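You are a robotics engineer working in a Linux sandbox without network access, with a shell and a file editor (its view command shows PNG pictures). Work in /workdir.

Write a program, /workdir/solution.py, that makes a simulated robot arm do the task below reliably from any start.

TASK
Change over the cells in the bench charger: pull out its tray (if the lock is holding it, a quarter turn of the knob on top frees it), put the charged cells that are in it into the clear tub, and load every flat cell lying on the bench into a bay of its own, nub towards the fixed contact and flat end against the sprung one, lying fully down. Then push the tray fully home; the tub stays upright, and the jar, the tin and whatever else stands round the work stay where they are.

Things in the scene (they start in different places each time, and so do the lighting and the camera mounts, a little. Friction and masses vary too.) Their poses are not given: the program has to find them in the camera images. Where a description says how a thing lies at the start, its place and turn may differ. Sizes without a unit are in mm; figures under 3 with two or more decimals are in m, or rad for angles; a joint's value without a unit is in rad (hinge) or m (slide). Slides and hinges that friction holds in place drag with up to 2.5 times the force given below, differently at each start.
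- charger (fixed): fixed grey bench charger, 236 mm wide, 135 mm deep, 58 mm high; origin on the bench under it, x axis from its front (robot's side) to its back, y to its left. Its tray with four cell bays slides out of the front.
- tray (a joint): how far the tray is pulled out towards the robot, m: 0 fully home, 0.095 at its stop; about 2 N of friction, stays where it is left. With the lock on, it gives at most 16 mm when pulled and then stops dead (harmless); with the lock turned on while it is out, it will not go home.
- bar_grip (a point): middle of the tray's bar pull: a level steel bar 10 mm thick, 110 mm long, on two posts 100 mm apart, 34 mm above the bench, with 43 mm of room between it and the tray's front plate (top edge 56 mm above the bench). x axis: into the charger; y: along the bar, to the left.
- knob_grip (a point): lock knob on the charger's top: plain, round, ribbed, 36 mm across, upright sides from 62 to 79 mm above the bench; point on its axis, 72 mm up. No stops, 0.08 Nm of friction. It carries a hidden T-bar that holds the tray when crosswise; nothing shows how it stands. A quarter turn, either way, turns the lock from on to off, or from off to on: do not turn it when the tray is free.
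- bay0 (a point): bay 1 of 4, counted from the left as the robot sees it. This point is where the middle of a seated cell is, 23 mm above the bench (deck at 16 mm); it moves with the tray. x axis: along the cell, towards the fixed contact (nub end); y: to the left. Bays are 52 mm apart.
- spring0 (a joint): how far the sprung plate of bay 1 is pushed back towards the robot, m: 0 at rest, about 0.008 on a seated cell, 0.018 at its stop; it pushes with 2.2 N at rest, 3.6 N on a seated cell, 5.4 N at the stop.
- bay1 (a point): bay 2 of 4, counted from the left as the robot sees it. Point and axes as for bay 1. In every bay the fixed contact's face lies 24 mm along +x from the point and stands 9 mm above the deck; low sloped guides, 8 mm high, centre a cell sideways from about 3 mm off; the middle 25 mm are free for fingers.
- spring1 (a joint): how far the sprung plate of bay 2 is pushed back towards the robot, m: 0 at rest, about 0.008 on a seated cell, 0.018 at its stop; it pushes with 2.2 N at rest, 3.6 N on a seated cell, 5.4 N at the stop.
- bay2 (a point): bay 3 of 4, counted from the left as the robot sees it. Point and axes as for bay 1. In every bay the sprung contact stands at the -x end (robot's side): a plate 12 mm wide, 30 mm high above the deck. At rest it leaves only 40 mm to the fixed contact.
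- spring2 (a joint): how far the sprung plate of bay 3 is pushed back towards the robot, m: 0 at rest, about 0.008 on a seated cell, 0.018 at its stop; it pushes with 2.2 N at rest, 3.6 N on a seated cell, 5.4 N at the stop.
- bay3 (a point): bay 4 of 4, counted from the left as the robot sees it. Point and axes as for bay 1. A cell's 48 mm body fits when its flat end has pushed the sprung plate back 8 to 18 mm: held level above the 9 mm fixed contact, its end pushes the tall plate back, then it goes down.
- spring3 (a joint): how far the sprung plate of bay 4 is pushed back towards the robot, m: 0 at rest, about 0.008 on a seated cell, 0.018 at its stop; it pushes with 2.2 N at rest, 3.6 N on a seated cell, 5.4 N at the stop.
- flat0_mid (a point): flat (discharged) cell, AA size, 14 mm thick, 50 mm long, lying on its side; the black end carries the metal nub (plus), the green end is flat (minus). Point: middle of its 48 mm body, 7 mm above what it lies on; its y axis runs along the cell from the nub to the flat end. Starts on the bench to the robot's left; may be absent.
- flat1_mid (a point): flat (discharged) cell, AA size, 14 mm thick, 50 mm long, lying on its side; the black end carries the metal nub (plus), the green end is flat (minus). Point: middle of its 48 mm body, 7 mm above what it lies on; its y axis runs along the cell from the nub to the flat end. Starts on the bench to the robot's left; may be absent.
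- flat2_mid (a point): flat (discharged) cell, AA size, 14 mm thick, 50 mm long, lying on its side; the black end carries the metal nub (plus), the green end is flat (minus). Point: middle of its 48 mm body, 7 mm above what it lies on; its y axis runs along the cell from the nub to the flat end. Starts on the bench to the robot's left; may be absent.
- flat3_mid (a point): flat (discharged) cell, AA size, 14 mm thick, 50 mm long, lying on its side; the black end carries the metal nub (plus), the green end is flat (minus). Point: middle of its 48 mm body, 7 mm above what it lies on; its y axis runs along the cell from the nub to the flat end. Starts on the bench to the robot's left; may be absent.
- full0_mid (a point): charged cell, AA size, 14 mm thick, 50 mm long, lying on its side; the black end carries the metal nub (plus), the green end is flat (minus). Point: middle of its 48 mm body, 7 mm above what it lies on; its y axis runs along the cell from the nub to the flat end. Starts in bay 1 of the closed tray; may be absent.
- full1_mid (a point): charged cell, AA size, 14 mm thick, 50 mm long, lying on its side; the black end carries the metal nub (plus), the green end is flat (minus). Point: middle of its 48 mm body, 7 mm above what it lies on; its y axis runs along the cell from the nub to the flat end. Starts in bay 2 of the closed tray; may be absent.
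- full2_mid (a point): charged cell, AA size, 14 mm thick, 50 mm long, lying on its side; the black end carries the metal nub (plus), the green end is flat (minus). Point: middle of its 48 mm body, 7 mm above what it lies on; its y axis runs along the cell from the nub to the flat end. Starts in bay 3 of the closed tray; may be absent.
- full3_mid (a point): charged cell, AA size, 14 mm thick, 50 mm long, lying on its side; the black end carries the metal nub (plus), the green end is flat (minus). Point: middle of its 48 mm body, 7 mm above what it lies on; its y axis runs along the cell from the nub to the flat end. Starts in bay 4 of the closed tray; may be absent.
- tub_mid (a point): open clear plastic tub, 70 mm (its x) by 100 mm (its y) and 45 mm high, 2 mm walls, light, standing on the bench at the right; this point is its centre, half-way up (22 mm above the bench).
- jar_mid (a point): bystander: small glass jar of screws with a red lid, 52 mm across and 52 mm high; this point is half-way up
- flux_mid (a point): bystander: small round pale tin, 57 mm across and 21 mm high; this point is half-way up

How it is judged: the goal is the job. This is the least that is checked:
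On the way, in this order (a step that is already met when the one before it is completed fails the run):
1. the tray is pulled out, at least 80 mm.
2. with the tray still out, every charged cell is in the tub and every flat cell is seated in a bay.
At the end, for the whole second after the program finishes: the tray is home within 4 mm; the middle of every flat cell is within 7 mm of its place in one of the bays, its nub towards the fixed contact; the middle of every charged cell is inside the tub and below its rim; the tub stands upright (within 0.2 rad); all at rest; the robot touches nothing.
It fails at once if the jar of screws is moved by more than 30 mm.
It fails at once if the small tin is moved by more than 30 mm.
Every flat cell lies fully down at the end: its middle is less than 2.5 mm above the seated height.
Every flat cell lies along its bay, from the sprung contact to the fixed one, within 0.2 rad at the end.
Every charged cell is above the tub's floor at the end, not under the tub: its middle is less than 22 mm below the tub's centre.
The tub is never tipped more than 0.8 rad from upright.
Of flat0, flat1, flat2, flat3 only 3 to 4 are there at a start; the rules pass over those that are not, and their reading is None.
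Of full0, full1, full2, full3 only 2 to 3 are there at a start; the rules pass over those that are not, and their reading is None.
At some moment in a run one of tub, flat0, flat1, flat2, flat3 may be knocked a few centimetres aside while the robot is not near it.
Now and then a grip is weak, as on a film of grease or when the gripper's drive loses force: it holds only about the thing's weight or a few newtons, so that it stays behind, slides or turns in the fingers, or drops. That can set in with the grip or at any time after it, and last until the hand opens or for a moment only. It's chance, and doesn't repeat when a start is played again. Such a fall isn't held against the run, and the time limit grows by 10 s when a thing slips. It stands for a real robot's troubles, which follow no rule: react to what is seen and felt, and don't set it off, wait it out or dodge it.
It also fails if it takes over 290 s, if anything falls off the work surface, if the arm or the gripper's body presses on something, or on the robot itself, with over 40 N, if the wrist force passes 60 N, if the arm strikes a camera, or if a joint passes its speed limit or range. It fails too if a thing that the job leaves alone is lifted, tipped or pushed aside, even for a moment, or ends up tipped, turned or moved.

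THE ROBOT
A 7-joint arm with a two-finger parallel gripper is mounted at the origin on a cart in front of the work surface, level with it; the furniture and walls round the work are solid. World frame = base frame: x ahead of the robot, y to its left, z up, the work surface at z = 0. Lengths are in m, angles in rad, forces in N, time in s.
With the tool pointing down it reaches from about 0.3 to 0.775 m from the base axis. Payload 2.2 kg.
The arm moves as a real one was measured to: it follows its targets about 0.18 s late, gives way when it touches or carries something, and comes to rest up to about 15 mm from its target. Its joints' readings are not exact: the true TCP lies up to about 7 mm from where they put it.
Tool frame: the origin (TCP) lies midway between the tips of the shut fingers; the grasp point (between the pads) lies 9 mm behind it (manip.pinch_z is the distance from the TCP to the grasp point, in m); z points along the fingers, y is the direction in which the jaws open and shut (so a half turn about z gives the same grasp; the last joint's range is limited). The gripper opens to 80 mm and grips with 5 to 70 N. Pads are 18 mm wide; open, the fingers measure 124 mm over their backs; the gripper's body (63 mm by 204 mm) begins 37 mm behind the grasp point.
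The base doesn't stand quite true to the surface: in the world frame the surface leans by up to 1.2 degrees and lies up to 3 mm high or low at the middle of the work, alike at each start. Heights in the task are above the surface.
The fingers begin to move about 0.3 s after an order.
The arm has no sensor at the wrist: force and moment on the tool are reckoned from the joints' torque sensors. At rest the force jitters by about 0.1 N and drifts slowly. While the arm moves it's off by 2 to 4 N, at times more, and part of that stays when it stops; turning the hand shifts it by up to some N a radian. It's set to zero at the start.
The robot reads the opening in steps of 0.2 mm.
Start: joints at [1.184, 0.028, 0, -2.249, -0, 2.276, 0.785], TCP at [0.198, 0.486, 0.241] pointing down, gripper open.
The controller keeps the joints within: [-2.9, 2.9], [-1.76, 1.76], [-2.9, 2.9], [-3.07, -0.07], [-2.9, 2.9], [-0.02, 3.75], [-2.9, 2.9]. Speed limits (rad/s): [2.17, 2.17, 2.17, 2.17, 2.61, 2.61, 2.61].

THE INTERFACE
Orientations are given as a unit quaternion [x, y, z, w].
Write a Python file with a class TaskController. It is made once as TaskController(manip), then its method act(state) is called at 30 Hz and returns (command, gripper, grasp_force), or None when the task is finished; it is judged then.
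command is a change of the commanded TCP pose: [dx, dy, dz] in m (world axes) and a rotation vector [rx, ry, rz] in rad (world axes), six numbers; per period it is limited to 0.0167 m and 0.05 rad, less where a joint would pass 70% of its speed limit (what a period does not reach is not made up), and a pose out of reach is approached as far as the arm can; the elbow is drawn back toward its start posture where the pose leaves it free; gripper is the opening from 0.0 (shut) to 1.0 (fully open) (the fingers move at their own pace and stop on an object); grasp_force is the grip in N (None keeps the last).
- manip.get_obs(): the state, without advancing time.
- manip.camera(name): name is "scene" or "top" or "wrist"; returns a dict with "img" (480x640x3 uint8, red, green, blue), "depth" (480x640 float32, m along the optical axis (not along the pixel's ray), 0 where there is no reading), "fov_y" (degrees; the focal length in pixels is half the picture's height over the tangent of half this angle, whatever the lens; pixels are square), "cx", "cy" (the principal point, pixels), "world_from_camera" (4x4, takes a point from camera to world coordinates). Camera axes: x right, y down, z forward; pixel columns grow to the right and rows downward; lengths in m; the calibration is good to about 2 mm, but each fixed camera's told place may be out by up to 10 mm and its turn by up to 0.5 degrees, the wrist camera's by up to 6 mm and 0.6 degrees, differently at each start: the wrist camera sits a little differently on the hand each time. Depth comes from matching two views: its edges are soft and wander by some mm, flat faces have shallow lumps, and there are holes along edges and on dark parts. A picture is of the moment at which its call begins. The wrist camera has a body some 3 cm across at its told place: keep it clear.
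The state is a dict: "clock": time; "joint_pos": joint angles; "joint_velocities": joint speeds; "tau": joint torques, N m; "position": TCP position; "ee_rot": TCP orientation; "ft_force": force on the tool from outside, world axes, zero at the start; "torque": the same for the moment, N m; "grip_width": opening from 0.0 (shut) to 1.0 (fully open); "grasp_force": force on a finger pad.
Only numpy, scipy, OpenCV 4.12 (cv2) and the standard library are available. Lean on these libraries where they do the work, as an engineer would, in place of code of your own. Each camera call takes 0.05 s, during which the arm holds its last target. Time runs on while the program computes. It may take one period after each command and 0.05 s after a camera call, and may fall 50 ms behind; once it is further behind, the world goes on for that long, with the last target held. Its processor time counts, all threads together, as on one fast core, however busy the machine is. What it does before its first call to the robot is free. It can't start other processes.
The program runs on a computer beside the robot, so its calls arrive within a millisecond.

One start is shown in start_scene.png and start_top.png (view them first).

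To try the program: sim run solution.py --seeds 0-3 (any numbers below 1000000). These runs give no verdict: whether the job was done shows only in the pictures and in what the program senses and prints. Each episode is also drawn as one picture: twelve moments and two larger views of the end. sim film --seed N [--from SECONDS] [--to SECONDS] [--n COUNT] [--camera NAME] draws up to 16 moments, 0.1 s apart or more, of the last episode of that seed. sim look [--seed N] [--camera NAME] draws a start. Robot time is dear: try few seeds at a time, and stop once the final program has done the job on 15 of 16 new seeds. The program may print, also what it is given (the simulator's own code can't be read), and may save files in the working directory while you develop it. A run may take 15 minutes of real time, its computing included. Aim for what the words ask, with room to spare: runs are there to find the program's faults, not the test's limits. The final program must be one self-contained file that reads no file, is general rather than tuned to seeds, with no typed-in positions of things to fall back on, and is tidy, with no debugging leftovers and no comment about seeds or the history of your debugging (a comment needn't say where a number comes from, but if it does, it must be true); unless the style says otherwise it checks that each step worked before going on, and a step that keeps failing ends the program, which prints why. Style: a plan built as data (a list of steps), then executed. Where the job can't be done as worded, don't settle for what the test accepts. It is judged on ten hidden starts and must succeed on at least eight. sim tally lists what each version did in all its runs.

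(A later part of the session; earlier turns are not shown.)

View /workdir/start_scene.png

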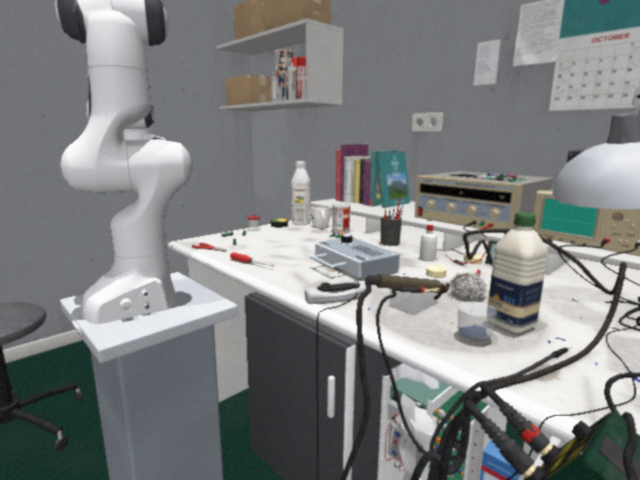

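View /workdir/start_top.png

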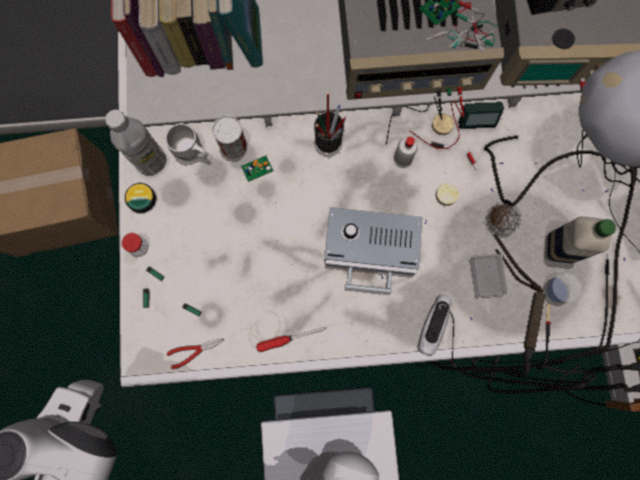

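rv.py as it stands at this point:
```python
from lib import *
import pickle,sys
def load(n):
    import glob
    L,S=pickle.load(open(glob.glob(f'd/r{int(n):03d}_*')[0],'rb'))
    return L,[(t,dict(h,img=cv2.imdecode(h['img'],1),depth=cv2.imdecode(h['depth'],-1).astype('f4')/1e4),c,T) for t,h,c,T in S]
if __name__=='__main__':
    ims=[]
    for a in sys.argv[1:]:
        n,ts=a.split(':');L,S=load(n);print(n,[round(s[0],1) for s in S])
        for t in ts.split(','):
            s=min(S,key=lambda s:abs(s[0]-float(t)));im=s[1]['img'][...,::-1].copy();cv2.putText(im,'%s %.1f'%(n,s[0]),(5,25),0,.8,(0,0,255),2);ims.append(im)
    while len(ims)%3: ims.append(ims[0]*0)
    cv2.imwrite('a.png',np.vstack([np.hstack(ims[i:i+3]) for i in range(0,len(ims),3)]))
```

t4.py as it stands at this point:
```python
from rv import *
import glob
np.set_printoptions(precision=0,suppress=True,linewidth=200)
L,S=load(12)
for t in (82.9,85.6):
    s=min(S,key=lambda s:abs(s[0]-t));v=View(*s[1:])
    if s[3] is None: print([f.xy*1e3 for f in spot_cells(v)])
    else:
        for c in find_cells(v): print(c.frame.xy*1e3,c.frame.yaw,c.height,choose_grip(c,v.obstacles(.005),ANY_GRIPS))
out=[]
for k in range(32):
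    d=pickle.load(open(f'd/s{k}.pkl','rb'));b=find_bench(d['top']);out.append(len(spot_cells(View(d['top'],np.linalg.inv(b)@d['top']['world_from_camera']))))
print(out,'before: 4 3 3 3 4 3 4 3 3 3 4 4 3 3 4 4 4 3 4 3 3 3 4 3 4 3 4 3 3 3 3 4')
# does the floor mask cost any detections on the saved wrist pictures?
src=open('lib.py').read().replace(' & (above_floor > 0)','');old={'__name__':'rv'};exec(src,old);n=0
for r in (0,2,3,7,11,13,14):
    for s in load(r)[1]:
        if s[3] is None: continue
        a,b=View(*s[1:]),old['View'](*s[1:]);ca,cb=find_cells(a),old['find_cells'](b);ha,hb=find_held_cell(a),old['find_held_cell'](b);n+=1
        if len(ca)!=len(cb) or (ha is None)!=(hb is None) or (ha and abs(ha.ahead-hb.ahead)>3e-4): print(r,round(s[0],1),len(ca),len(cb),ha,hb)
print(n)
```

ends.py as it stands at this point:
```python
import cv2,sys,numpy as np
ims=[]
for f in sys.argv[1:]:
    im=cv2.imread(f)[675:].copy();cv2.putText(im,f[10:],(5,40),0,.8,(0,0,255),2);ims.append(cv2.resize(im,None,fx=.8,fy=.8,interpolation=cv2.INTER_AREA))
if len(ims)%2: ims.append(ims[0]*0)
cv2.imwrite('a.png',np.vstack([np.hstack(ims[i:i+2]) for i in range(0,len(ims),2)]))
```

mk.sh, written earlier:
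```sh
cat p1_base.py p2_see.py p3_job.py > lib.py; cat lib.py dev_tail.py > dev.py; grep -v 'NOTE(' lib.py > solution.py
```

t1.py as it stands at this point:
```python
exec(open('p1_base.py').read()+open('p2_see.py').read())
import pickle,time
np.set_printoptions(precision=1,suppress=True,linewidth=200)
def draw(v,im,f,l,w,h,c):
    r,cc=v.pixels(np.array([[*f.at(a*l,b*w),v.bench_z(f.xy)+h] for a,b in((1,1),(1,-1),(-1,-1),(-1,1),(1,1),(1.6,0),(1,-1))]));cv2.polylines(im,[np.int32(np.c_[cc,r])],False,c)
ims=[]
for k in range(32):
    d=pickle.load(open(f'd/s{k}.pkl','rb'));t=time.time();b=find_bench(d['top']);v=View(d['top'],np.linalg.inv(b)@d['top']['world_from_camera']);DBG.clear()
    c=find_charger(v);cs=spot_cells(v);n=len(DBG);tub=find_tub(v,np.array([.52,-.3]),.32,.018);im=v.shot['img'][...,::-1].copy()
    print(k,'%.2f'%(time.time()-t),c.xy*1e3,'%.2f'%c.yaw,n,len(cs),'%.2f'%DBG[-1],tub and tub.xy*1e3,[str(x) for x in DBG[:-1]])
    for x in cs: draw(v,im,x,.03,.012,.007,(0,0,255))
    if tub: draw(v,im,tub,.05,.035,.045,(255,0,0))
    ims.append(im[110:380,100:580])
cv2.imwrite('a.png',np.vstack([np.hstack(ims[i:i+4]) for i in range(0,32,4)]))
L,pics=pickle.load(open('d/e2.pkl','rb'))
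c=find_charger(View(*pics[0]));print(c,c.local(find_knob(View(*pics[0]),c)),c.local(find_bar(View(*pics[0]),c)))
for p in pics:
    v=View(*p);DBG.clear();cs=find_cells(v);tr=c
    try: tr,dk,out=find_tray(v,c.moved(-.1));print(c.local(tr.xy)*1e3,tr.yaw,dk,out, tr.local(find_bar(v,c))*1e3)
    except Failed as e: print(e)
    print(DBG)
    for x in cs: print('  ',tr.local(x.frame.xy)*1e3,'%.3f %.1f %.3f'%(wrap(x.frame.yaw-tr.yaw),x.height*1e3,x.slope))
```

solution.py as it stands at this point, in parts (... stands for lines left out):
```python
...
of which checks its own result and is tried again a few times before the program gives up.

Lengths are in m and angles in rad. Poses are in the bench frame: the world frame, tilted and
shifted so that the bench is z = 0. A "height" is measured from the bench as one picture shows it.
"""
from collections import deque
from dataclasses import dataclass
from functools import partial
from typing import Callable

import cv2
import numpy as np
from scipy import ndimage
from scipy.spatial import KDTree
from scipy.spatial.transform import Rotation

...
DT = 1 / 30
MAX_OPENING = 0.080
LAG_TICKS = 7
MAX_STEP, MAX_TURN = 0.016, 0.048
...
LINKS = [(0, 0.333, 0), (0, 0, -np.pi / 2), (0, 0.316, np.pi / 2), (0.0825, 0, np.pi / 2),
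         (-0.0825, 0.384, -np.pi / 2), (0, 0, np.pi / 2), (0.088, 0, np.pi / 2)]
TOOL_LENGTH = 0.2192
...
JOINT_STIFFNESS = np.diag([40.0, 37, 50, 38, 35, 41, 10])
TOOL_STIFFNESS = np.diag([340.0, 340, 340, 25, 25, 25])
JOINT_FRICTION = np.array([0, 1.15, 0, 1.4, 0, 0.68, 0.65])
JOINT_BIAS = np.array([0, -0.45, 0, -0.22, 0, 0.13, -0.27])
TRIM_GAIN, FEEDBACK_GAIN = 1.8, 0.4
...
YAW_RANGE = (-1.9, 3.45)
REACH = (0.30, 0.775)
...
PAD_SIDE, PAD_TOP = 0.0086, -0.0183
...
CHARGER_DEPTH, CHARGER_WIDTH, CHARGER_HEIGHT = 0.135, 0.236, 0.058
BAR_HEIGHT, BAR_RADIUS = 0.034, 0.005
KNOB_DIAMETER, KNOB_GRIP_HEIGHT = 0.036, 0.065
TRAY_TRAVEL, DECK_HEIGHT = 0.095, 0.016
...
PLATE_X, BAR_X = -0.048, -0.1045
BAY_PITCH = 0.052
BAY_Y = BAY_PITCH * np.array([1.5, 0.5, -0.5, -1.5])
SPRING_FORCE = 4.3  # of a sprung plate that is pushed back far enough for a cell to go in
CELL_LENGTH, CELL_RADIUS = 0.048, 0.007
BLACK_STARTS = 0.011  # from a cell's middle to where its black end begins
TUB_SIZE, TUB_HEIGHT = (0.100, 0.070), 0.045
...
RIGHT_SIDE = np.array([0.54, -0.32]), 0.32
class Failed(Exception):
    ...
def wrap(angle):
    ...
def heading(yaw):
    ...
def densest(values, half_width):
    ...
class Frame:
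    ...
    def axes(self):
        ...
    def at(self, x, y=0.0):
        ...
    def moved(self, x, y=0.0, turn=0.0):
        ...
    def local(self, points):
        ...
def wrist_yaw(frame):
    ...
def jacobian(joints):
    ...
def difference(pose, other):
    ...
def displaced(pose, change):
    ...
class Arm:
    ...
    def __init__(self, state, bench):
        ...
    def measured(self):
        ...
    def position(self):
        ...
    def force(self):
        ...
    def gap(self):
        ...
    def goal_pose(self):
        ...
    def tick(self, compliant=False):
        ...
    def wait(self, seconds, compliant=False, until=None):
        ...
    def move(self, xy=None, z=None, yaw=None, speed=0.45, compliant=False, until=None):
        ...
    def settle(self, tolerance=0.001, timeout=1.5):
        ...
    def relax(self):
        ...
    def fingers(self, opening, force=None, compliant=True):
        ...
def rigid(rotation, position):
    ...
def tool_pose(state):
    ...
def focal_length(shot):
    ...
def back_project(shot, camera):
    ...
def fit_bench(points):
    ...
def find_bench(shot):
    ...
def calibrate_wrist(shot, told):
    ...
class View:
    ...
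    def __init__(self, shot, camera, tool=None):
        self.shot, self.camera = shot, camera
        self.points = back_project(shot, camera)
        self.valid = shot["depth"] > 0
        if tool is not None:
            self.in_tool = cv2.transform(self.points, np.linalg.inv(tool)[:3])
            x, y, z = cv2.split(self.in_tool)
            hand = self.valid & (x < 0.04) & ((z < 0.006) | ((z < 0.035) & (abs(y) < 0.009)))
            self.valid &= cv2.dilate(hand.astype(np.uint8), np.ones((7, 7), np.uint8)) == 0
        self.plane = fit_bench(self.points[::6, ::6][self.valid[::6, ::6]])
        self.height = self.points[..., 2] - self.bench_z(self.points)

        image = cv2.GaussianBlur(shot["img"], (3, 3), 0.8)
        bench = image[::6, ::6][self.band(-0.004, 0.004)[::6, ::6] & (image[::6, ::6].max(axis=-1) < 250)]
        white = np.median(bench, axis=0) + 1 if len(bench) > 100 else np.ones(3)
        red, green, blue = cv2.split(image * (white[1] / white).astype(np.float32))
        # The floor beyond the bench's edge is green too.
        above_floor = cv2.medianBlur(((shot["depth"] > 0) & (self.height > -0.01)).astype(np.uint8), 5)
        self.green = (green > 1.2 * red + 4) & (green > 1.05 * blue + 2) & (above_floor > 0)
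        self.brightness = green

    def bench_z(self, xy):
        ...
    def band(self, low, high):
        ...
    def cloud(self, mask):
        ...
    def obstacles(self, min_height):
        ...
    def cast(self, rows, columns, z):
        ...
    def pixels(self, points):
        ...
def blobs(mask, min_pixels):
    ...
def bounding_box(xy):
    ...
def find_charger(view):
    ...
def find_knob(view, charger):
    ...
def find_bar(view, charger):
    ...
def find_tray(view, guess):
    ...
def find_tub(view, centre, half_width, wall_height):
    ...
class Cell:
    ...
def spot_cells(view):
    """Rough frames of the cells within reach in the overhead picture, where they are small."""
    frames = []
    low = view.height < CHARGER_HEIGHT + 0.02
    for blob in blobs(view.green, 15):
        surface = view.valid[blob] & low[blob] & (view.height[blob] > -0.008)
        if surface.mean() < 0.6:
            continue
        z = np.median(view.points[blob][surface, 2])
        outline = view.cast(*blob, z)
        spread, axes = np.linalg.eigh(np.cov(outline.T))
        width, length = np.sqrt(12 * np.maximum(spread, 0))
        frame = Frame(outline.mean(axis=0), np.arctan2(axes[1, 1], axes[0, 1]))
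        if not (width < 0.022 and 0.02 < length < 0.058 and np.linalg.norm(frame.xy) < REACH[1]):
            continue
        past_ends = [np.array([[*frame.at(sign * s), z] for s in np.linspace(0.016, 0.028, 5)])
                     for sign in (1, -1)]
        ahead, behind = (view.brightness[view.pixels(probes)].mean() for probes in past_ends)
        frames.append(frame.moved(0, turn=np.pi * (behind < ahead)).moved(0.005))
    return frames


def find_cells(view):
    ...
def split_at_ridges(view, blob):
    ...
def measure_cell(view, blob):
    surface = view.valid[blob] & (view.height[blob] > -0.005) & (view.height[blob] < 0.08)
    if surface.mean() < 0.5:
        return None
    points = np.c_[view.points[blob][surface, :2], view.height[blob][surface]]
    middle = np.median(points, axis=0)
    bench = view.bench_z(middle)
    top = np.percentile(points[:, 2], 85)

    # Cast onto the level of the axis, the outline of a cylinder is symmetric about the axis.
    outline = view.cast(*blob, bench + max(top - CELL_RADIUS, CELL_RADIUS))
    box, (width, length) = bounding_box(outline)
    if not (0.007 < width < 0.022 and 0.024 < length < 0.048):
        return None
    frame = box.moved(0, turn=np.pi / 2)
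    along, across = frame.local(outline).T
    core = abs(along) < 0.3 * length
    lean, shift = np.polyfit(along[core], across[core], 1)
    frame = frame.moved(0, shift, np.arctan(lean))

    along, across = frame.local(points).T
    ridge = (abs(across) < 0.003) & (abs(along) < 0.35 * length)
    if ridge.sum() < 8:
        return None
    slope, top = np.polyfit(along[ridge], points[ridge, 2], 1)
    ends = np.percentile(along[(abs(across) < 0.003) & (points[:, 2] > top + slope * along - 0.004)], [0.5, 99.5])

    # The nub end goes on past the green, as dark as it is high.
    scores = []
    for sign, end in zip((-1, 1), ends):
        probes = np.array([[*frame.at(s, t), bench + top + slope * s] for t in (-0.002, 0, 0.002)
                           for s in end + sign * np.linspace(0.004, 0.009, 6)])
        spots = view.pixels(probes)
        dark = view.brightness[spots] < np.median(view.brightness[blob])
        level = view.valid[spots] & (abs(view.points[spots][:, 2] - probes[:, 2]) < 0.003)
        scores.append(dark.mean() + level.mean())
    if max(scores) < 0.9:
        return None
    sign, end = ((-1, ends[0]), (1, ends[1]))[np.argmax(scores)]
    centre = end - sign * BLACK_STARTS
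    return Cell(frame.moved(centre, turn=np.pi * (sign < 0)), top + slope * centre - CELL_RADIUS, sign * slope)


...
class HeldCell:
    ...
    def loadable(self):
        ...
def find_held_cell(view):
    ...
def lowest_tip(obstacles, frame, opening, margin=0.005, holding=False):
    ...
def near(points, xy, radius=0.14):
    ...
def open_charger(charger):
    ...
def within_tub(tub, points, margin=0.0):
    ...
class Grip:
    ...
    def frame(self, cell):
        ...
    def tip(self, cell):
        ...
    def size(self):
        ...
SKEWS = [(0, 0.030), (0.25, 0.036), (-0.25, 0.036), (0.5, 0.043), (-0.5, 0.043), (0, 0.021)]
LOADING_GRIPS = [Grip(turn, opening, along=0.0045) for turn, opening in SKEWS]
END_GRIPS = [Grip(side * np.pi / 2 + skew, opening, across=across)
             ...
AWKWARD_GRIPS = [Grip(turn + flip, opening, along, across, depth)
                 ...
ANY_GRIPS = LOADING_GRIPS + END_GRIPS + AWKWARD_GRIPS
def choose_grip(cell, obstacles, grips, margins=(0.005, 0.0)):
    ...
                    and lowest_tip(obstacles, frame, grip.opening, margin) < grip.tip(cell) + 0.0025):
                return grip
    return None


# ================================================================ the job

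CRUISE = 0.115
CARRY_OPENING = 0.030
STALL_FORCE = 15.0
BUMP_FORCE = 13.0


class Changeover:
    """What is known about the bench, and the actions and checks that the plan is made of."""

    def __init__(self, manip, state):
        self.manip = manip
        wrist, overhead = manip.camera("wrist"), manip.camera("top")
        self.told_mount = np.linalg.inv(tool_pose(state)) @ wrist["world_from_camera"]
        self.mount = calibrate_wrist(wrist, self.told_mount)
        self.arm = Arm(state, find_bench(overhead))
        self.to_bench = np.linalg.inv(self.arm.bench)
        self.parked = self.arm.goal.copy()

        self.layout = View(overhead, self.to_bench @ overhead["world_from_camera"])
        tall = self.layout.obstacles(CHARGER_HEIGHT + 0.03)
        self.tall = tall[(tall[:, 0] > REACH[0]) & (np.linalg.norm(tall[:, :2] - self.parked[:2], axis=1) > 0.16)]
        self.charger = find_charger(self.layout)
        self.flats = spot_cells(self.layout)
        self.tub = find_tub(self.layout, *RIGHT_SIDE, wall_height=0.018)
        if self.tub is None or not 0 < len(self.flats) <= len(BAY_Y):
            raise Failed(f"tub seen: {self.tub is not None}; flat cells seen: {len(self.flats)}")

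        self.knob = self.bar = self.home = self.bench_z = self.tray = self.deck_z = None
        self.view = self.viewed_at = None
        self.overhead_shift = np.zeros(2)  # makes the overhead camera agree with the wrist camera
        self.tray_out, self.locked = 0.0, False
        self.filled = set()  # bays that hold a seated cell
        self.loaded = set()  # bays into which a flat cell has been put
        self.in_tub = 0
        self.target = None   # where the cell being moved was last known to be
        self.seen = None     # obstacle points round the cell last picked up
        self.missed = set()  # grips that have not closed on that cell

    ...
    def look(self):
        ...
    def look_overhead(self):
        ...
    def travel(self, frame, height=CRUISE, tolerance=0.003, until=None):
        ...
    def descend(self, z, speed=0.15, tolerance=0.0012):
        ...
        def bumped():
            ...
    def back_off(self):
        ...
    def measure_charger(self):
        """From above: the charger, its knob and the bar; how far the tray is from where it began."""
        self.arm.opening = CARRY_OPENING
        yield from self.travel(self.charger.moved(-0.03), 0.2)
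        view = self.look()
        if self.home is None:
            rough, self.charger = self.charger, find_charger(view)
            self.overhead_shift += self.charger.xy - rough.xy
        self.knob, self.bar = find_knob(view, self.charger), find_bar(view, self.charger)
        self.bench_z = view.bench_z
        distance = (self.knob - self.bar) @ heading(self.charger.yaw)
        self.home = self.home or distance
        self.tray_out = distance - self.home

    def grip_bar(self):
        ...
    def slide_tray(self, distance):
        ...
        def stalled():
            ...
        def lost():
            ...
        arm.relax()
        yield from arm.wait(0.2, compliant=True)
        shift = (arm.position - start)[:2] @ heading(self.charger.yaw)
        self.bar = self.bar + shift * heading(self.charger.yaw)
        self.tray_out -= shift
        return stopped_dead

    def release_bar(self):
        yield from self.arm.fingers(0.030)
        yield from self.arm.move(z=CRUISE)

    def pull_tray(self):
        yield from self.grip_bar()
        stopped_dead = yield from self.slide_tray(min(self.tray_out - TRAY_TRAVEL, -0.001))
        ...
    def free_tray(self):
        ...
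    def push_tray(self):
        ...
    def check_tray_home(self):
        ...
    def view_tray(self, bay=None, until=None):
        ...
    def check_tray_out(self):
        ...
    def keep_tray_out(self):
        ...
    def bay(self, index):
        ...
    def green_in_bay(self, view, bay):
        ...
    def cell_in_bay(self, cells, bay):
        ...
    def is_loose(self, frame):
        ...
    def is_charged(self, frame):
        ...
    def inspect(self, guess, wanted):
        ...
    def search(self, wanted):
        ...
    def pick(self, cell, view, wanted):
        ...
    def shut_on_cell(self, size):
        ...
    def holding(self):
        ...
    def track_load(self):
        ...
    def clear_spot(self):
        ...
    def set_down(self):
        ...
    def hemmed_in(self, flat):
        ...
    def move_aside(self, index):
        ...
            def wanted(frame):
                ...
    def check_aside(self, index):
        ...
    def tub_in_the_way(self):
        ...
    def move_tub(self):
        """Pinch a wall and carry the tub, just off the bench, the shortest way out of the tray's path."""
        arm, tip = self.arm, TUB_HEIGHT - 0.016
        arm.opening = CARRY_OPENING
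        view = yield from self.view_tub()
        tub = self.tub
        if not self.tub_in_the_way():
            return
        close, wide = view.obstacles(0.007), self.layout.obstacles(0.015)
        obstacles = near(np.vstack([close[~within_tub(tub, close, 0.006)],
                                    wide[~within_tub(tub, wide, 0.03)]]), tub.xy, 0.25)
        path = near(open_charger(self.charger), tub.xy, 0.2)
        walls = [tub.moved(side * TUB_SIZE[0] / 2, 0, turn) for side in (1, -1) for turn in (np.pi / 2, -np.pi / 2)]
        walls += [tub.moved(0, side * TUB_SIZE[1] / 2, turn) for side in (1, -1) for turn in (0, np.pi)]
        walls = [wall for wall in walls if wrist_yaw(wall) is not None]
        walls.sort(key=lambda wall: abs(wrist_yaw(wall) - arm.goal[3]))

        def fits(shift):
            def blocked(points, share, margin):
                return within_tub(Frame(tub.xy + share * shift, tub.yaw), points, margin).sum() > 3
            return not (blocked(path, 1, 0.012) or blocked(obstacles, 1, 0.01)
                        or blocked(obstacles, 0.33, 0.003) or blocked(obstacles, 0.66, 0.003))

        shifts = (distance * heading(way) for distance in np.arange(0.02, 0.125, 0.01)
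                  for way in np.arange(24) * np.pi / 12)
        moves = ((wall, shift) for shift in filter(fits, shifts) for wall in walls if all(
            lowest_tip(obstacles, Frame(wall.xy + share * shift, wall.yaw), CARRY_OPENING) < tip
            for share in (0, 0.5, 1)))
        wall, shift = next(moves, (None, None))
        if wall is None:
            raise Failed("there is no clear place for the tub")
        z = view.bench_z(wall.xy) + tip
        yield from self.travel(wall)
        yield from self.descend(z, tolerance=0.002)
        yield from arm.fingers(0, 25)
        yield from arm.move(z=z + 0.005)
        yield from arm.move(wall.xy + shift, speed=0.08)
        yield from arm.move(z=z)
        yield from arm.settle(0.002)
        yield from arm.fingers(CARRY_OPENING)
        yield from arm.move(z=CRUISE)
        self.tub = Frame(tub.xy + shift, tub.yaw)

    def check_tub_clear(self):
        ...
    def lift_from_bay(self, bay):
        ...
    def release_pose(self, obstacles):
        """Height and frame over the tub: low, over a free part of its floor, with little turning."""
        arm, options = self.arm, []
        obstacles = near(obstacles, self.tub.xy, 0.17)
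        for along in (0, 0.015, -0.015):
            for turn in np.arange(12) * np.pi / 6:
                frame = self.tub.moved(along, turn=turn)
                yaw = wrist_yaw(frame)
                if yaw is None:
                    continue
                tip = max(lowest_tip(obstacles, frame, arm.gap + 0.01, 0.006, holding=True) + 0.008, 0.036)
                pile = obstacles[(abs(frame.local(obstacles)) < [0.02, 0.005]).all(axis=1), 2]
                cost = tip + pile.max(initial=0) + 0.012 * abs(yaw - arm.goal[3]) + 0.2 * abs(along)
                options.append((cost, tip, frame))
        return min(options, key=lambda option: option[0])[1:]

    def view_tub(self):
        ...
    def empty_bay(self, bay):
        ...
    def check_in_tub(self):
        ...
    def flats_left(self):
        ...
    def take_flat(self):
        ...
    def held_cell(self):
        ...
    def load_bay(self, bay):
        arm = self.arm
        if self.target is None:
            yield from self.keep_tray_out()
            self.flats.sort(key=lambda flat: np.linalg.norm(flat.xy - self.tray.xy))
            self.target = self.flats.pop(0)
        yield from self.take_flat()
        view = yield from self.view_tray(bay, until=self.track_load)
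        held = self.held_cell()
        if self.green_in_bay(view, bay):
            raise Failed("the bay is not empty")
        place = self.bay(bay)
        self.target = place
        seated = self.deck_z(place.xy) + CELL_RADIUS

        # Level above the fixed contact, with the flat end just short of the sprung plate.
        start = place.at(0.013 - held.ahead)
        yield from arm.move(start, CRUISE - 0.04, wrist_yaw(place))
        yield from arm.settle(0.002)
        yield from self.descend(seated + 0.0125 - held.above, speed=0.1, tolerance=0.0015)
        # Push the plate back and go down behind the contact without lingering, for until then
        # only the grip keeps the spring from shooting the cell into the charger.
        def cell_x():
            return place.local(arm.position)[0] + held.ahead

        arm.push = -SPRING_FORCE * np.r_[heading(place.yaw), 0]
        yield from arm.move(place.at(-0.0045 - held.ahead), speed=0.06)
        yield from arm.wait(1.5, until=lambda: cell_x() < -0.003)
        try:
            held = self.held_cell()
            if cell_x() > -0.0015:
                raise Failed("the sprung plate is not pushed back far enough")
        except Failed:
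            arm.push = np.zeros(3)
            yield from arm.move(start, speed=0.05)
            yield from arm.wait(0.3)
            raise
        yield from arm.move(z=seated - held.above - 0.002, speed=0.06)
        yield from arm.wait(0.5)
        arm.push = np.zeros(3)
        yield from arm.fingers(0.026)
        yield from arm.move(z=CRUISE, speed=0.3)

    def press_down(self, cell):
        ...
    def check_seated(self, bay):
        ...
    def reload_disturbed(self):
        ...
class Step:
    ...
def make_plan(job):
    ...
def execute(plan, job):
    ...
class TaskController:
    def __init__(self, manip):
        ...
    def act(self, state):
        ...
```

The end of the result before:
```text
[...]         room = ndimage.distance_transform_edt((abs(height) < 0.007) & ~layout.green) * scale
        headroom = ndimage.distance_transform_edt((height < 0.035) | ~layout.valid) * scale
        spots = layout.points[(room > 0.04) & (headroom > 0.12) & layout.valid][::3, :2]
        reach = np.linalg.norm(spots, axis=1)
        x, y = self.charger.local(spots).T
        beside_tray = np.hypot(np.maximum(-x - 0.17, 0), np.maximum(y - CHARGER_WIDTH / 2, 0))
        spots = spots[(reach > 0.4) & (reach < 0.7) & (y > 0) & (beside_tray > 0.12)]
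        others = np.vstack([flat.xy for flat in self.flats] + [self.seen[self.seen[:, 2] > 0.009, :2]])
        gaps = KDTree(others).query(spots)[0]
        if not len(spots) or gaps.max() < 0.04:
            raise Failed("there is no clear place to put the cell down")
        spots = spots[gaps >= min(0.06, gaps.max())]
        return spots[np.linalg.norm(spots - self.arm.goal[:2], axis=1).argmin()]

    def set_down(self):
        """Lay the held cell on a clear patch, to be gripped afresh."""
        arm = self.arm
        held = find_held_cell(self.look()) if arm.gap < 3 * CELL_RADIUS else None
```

```bash
cd /workdir; python3 rv.py 15:57.2,111.2 16:95.6; python3 - <<'E'
def rep(a,b,n=1):
    global s
    assert s.count(a)>=1,a
    s=s.replace(a,b)
s=open('p2_see.py').read()
rep("width < 0.022 and 0.02 < length < 0.058","width < 0.018 and 0.02 < length < 0.048")
rep("    lean, shift = np.polyfit","    if core.sum() < 20:\n        return None\n    lean, shift = np.polyfit")
rep('''    ends = np.percentile(along[(abs(across) < 0.003) & (points[:, 2] > top + slope * along - 0.004)], [0.5, 99.5])
''','''    crest = (abs(across) < 0.003) & (points[:, 2] > top + slope * along - 0.004)
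    ends = np.percentile(along[crest], [0.5, 99.5])
''')
rep('''    return Cell(frame.moved(centre, turn=np.pi * (sign < 0)), top + slope * centre - CELL_RADIUS, sign * slope)''','''    frame = frame.moved(centre, turn=np.pi * (sign < 0))
    return Cell(frame, top + slope * centre - CELL_RADIUS, sign * slope)''')
rep('''cv2.GaussianBlur''','''cv2.GaussianBlur''')
open('p2_see.py','w').write(s)
s=open('p3_job.py').read()
rep('''        self.tall = tall[(tall[:, 0] > REACH[0]) & (np.linalg.norm(tall[:, :2] - self.parked[:2], axis=1) > 0.16)]
''','''        robot = (tall[:, 0] < REACH[0]) | (np.linalg.norm(tall[:, :2] - self.parked[:2], axis=1) < 0.16)
        self.tall = tall[~robot]
''')
rep('''        walls = [tub.moved(side * TUB_SIZE[0] / 2, 0, turn) for side in (1, -1) for turn in (np.pi / 2, -np.pi / 2)]
        walls += [tub.moved(0, side * TUB_SIZE[1] / 2, turn) for side in (1, -1) for turn in (0, np.pi)]
''','''        walls = []
        for side, turn in product((0.5, -0.5), (0, np.pi)):
            walls.append(tub.moved(side * TUB_SIZE[0], 0, turn + np.pi / 2))
            walls.append(tub.moved(0, side * TUB_SIZE[1], turn))
''')
rep("arm.move(place.at(-0.0045 - held.ahead), speed=0.06)","arm.move(place.at(-0.0045 - held.ahead), seated + 0.0105 - held.above, speed=0.06)")
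rep("yield from arm.move(start, speed=0.05)","yield from arm.move(start, seated + 0.0125 - held.above, speed=0.05)")
rep("seated - held.above - 0.002, speed=0.06)\n        yield from arm.wait(0.5)","seated - held.above - 0.002, speed=0.09)\n        yield from arm.wait(0.6)")
rep("    def release_bar(self):\n        yield from self.arm.fingers(0.030)","    def release_bar(self):\n        yield from self.arm.fingers(CARRY_OPENING)")
s=s.replace("CARRY_OPENING","READY_OPENING")
rep("STALL_FORCE = 15.0\nBUMP_FORCE = 13.0","STALL_FORCE = 15.0  # well above the tray's friction and the error of the force estimate\nBUMP_FORCE = 13.0")
rep("CRUISE = 0.115","CRUISE = 0.115  # TCP height at which a hanging cell passes over the knob")
rep("                tip = max(lowest_tip(obstacles, frame, arm.gap + 0.01, 0.006, holding=True) + 0.008, 0.036)\n","                lowest = lowest_tip(obstacles, frame, arm.gap + 0.01, 0.006, holding=True)\n                tip = max(lowest + 0.008, TUB_HEIGHT - 0.009)\n")
open('p3_job.py','w').write(s)
s=open('p1_base.py').read()
rep("from functools import partial\n","from functools import partial\nfrom itertools import product\n")
open('p1_base.py','w').write(s)
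E
sh mk.sh; awk 'length>110{print FILENAME":"FNR": "length}' solution.py; grep -n -e NOTE -e DBG -e seed solution.py; python3 -c "
import ast,re
s=open('solution.py').read();t=ast.parse(s)
names=[n.name for n in ast.walk(t) if isinstance(n,(ast.FunctionDef,ast.ClassDef))]+[x.id for n in t.body if isinstance(n,ast.Assign) for x in ast.walk(n.targets[0]) if isinstance(x,ast.Name)]
print('unused',[n for n in names if len(re.findall(r'\b'+n+r'\b',s))<2])"; python3 t4.py | head -3
```

View /workdir/a.png

```text
15 [0, 2.9, 14.2, 15.3, 20.9, 22.8, 26.5, 28.4, 34.2, 36.2, 39.9, 43.0, 47.5, 49.8, 53.6, 57.2, 58.5, 61.4, 63.9, 68.9, 71.0, 75.0, 78.7, 80.9, 82.6, 85.5, 90.1, 92.7, 96.4, 99.7, 105.8, 108.5, 111.2, 114.9, 117.5, 121.2, 123.8, 127.5, 130.2, 133.8, 136.5]
16 [0, 2.8, 4.1, 10.9, 42.0, 42.9, 48.6, 49.7, 53.6, 54.9, 60.8, 62.2, 66.2, 67.8, 73.7, 75.3, 79.3, 81.6, 86.6, 88.3, 92.2, 95.6, 101.9, 104.2, 108.7, 110.6, 114.4, 118.0, 124.3, 127.1, 128.5, 133.0, 135.2, 139.2, 142.9, 142.9, 143.8, 154.4]
solution.py:1044: 114
unused ['TaskController', 'act']
[549. 476.] 5.528372352262611 0.00703686241400535 Grip(turn=0, opening=0.03, along=0.0045, across=0.0, depth=0.005)
[array([ 595., -149.]), array([ 571., -102.]), array([540., 469.]), array([ 499., -379.]), array([ 493., -347.])]
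[4, 3, 3, 3, 4, 3, 4, 3, 3, 3, 4, 4, 3, 3, 4, 4, 4, 3, 4, 3, 3, 3, 4, 3, 4, 3, 4, 3, 3, 3, 3, 4] before: 4 3 3 3 4 3 4 3 3 3 4 4 3 3 4 4 4 3 4 3 3 3 4 3 4 3 4 3 3 3 3 4
```

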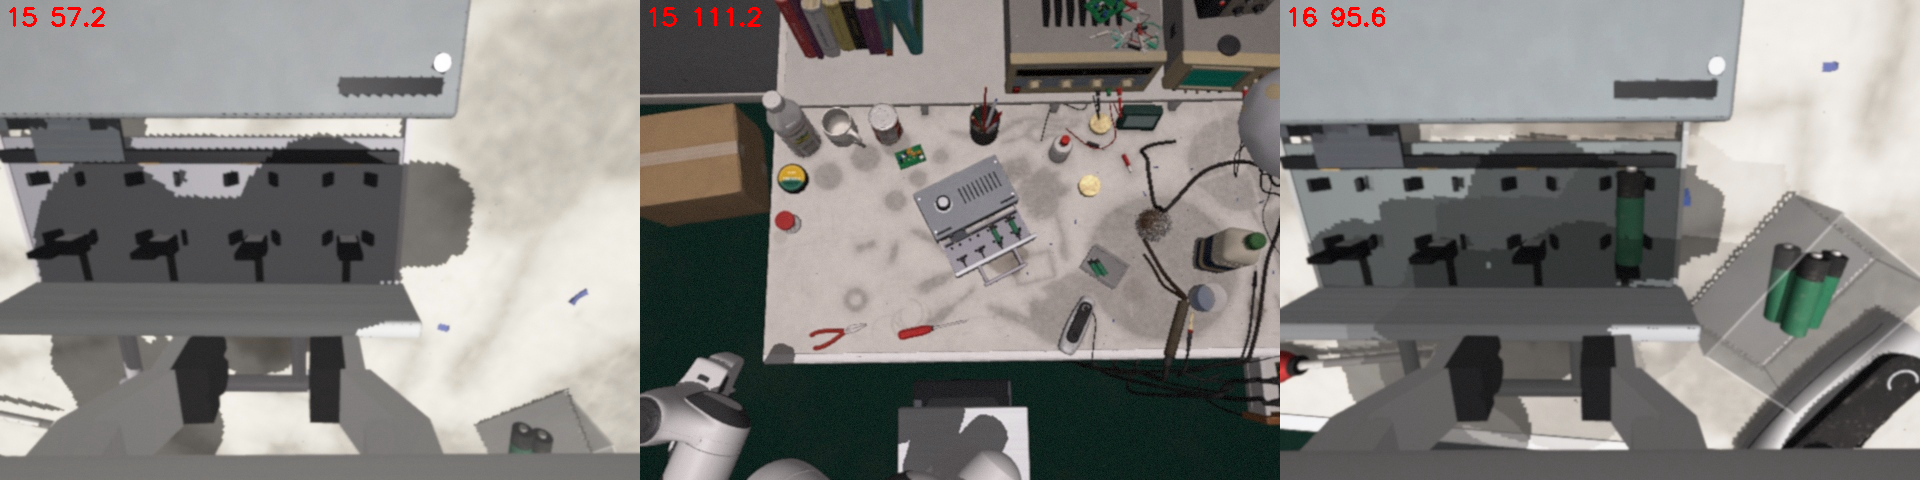

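```bash
cd /workdir; sed -n 1044p solution.py; python3 - <<'E'
s=open('p3_job.py').read()
import re
for l in s.split('\n'):
    if len(l)>110: print(l)
E
```

```text
        return choose_grip(Cell(flat, CELL_RADIUS, 0), open_charger(self.charger), LOADING_GRIPS, [0.008]) is None
        return choose_grip(Cell(flat, CELL_RADIUS, 0), open_charger(self.charger), LOADING_GRIPS, [0.008]) is None
```

```bash
cd /workdir; python3 - <<'E'
s=open('p3_job.py').read()
s=s.replace("        return choose_grip(Cell(flat, CELL_RADIUS, 0), open_charger(self.charger), LOADING_GRIPS, [0.008]) is None","        cell = Cell(flat, CELL_RADIUS, 0)\n        return choose_grip(cell, open_charger(self.charger), LOADING_GRIPS, margins=[0.008]) is None")
open('p3_job.py','w').write(s)
E
sh mk.sh; md5sum solution.py; time sim run solution.py --seeds 1000-1007 > f1.txt; grep -v -e 'done: \(move the charged\|load\|measure\|look\|pull\)' f1.txt; sim tally | tail -2
```

```text
ab3cf2d9f3803b168bf052fb9d901158  solution.py
seed 1000: ran (120.88 s, 0.05 s of it while the program computed)
  peaks (forces smoothed over 0.04 s; joint_speed as a share of its limit): {'wrist_N': 19.48, 'joint_speed': 0.46}
  printed:
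     11.5 s  pull the tray out, try 1: the lock holds the tray
    119.5 s  done: push the tray home
seed 1001: ran (131.8 s)
  peaks (forces smoothed over 0.04 s; joint_speed as a share of its limit): {'wrist_N': 17.8, 'joint_speed': 0.58}
  printed:
    130.4 s  done: push the tray home
seed 1002: ran (132.03 s)
  peaks (forces smoothed over 0.04 s; joint_speed as a share of its limit): {'wrist_N': 21.67, 'joint_speed': 0.59}
  printed:
     11.1 s  pull the tray out, try 1: the lock holds the tray
    130.7 s  done: push the tray home
seed 1003: ran (89.9 s)
  peaks (forces smoothed over 0.04 s; joint_speed as a share of its limit): {'wrist_N': 22.32, 'joint_speed': 0.49}
  printed:
     52.0 s  move the charged cell from bay 2 to the tub, try 1: the cell is not seen in the tub
     61.0 s  move the charged cell from bay 2 to the tub, try 2: the cell is not seen in the tub
     70.2 s  move the charged cell from bay 2 to the tub, try 3: the cell is not seen in the tub
     79.2 s  move the charged cell from bay 2 to the tub, try 4: the cell is not seen in the tub
     88.2 s  move the charged cell from bay 2 to the tub, try 5: the cell is not seen in the tub
    giving up: 'move the charged cell from bay 2 to the tub' failed 5 times
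seed 1004: ran (147.5 s, 0.05 s of it while the program computed)
  peaks (forces smoothed over 0.04 s; joint_speed as a share of its limit): {'wrist_N': 29.81, 'joint_speed': 0.61}
  printed:
     11.1 s  pull the tray out, try 1: the lock holds the tray
    146.2 s  done: push the tray home
seed 1005: ran (102.83 s, 0.05 s of it while the program computed)
  peaks (forces smoothed over 0.04 s; joint_speed as a share of its limit): {'wrist_N': 23.62, 'joint_speed': 0.58}
  printed:
     56.7 s  load a flat cell into bay 4, try 1: the sprung plate is not pushed back far enough
     66.0 s  load a flat cell into bay 4, try 2: the cell is not seated
     71.9 s  load a flat cell into bay 4, try 3: the fingers did not shut on the cell
     88.2 s  load a flat cell into bay 4, try 4: the views of the cell do not agree
    101.2 s  load a flat cell into bay 4, try 5: the views of the cell do not agree
    giving up: 'load a flat cell into bay 4' failed 5 times
seed 1006: ran (117.83 s)
  peaks (forces smoothed over 0.04 s; joint_speed as a share of its limit): {'wrist_N': 22.38, 'joint_speed': 0.57}
  printed:
    116.5 s  done: push the tray home
seed 1007: ran (119.55 s, 0.05 s of it while the program computed)
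  peaks (forces smoothed over 0.04 s; joint_speed as a share of its limit): {'wrist_N': 29.06, 'joint_speed': 0.57}
  printed:
     11.3 s  pull the tray out, try 1: the lock holds the tray
    118.2 s  done: push the tray home
seed 1000 drawn, picture: /workdir/pics/film_71_1000.png
seed 1001 drawn, picture: /workdir/pics/film_71_1001.png
seed 1002 drawn, picture: /workdir/pics/film_71_1002.png
seed 1003 drawn, picture: /workdir/pics/film_71_1003.png
seed 1004 drawn, picture: /workdir/pics/film_71_1004.png
seed 1005 drawn, picture: /workdir/pics/film_71_1005.png
seed 1006 drawn, picture: /workdir/pics/film_71_1006.png
seed 1007 drawn, picture: /workdir/pics/film_71_1007.png
8 run
version 12, inj.py: 2 runs, on seeds 3,7; peak wrist force 23 N, highest fall 19 mm, largest shift of a thing to be left alone 0 mm
version 13, solution.py as it stands: 8 runs, on seeds 1000-1007; peak wrist force 30 N, highest fall 25 mm, largest shift of a thing to be left alone 0 mm

real	10m5.854s
user	0m0.051s
sys	0m0.024s
```

```bash
cd /workdir; sed -n '/seed 1003: /,/seed 1004: /p' f1.txt; python3 ends.py pics/film_71_1003.png pics/film_71_1005.png; cp a.png b.png; sim film --seed 1005 --from 52 --to 72 --n 16 --camera wrist
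```

View /workdir/b.png

```text
seed 1003: ran (89.9 s)
  peaks (forces smoothed over 0.04 s; joint_speed as a share of its limit): {'wrist_N': 22.32, 'joint_speed': 0.49}
  printed:
      2.5 s  done: measure the charger
     13.1 s  done: pull the tray out
     25.2 s  done: move the charged cell from bay 4 to the tub
     38.5 s  done: move the charged cell from bay 3 to the tub
     52.0 s  move the charged cell from bay 2 to the tub, try 1: the cell is not seen in the tub
     61.0 s  move the charged cell from bay 2 to the tub, try 2: the cell is not seen in the tub
     70.2 s  move the charged cell from bay 2 to the tub, try 3: the cell is not seen in the tub
     79.2 s  move the charged cell from bay 2 to the tub, try 4: the cell is not seen in the tub
     88.2 s  move the charged cell from bay 2 to the tub, try 5: the cell is not seen in the tub
    giving up: 'move the charged cell from bay 2 to the tub' failed 5 times
seed 1004: ran (147.5 s, 0.05 s of it while the program computed)
picture: /workdir/pics/part_0_1005.png
```

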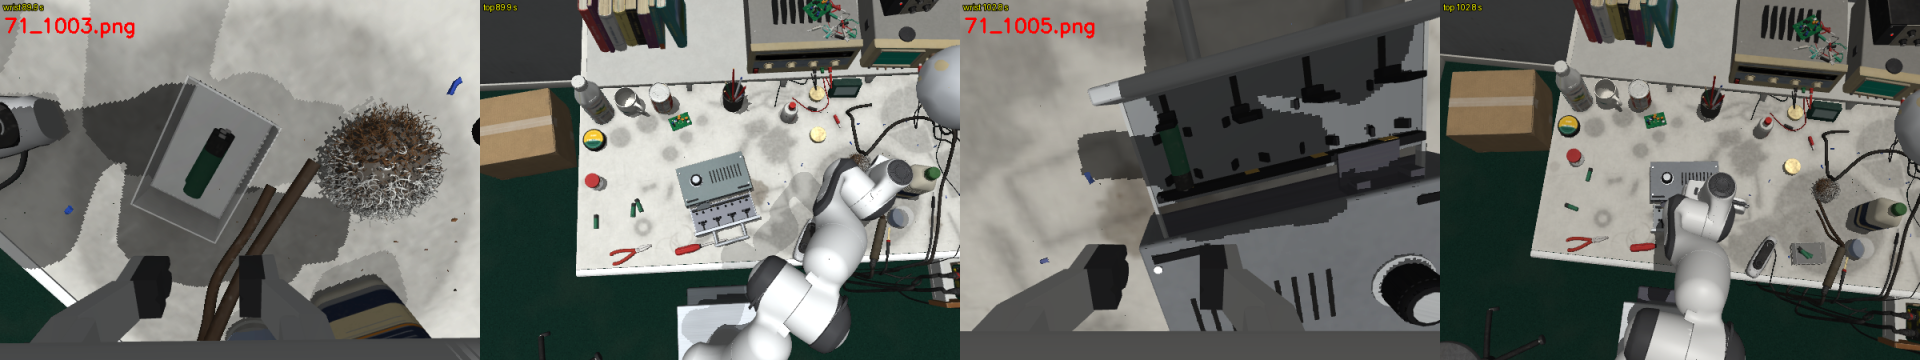

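View /workdir/pics/part_0_1005.png

```bash
cd /workdir; sim film --seed 1003 --from 22 --to 52 --n 16 --camera wrist; python3 -c "
import cv2;im=cv2.imread('pics/film_71_1003.png')[675:];cv2.imwrite('b.png',cv2.resize(im,None,fx=1.5,fy=1.5))"; ls pics/part*
```

View /workdir/b.png

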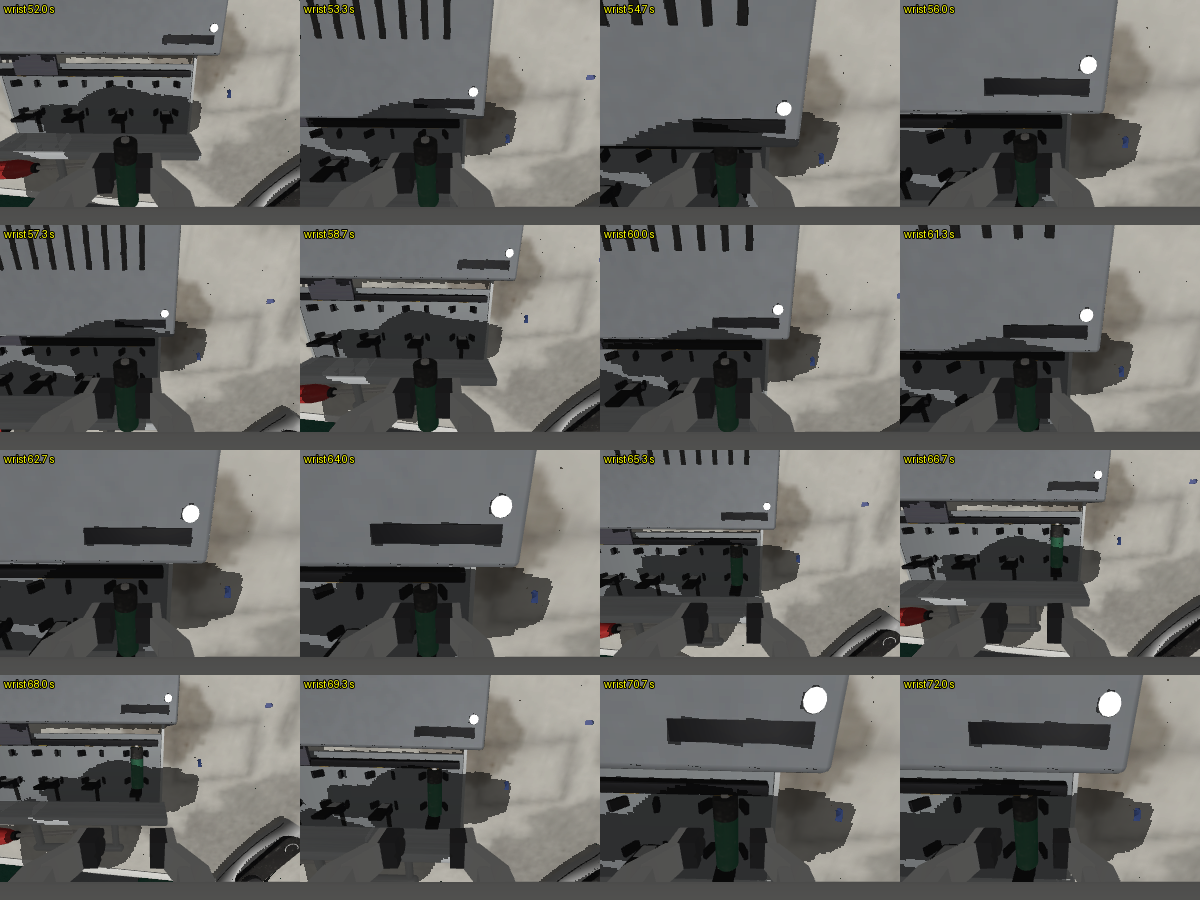

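```text
picture: /workdir/pics/part_1_1003.png
pics/part_0_1005.png
pics/part_1_1003.png
```

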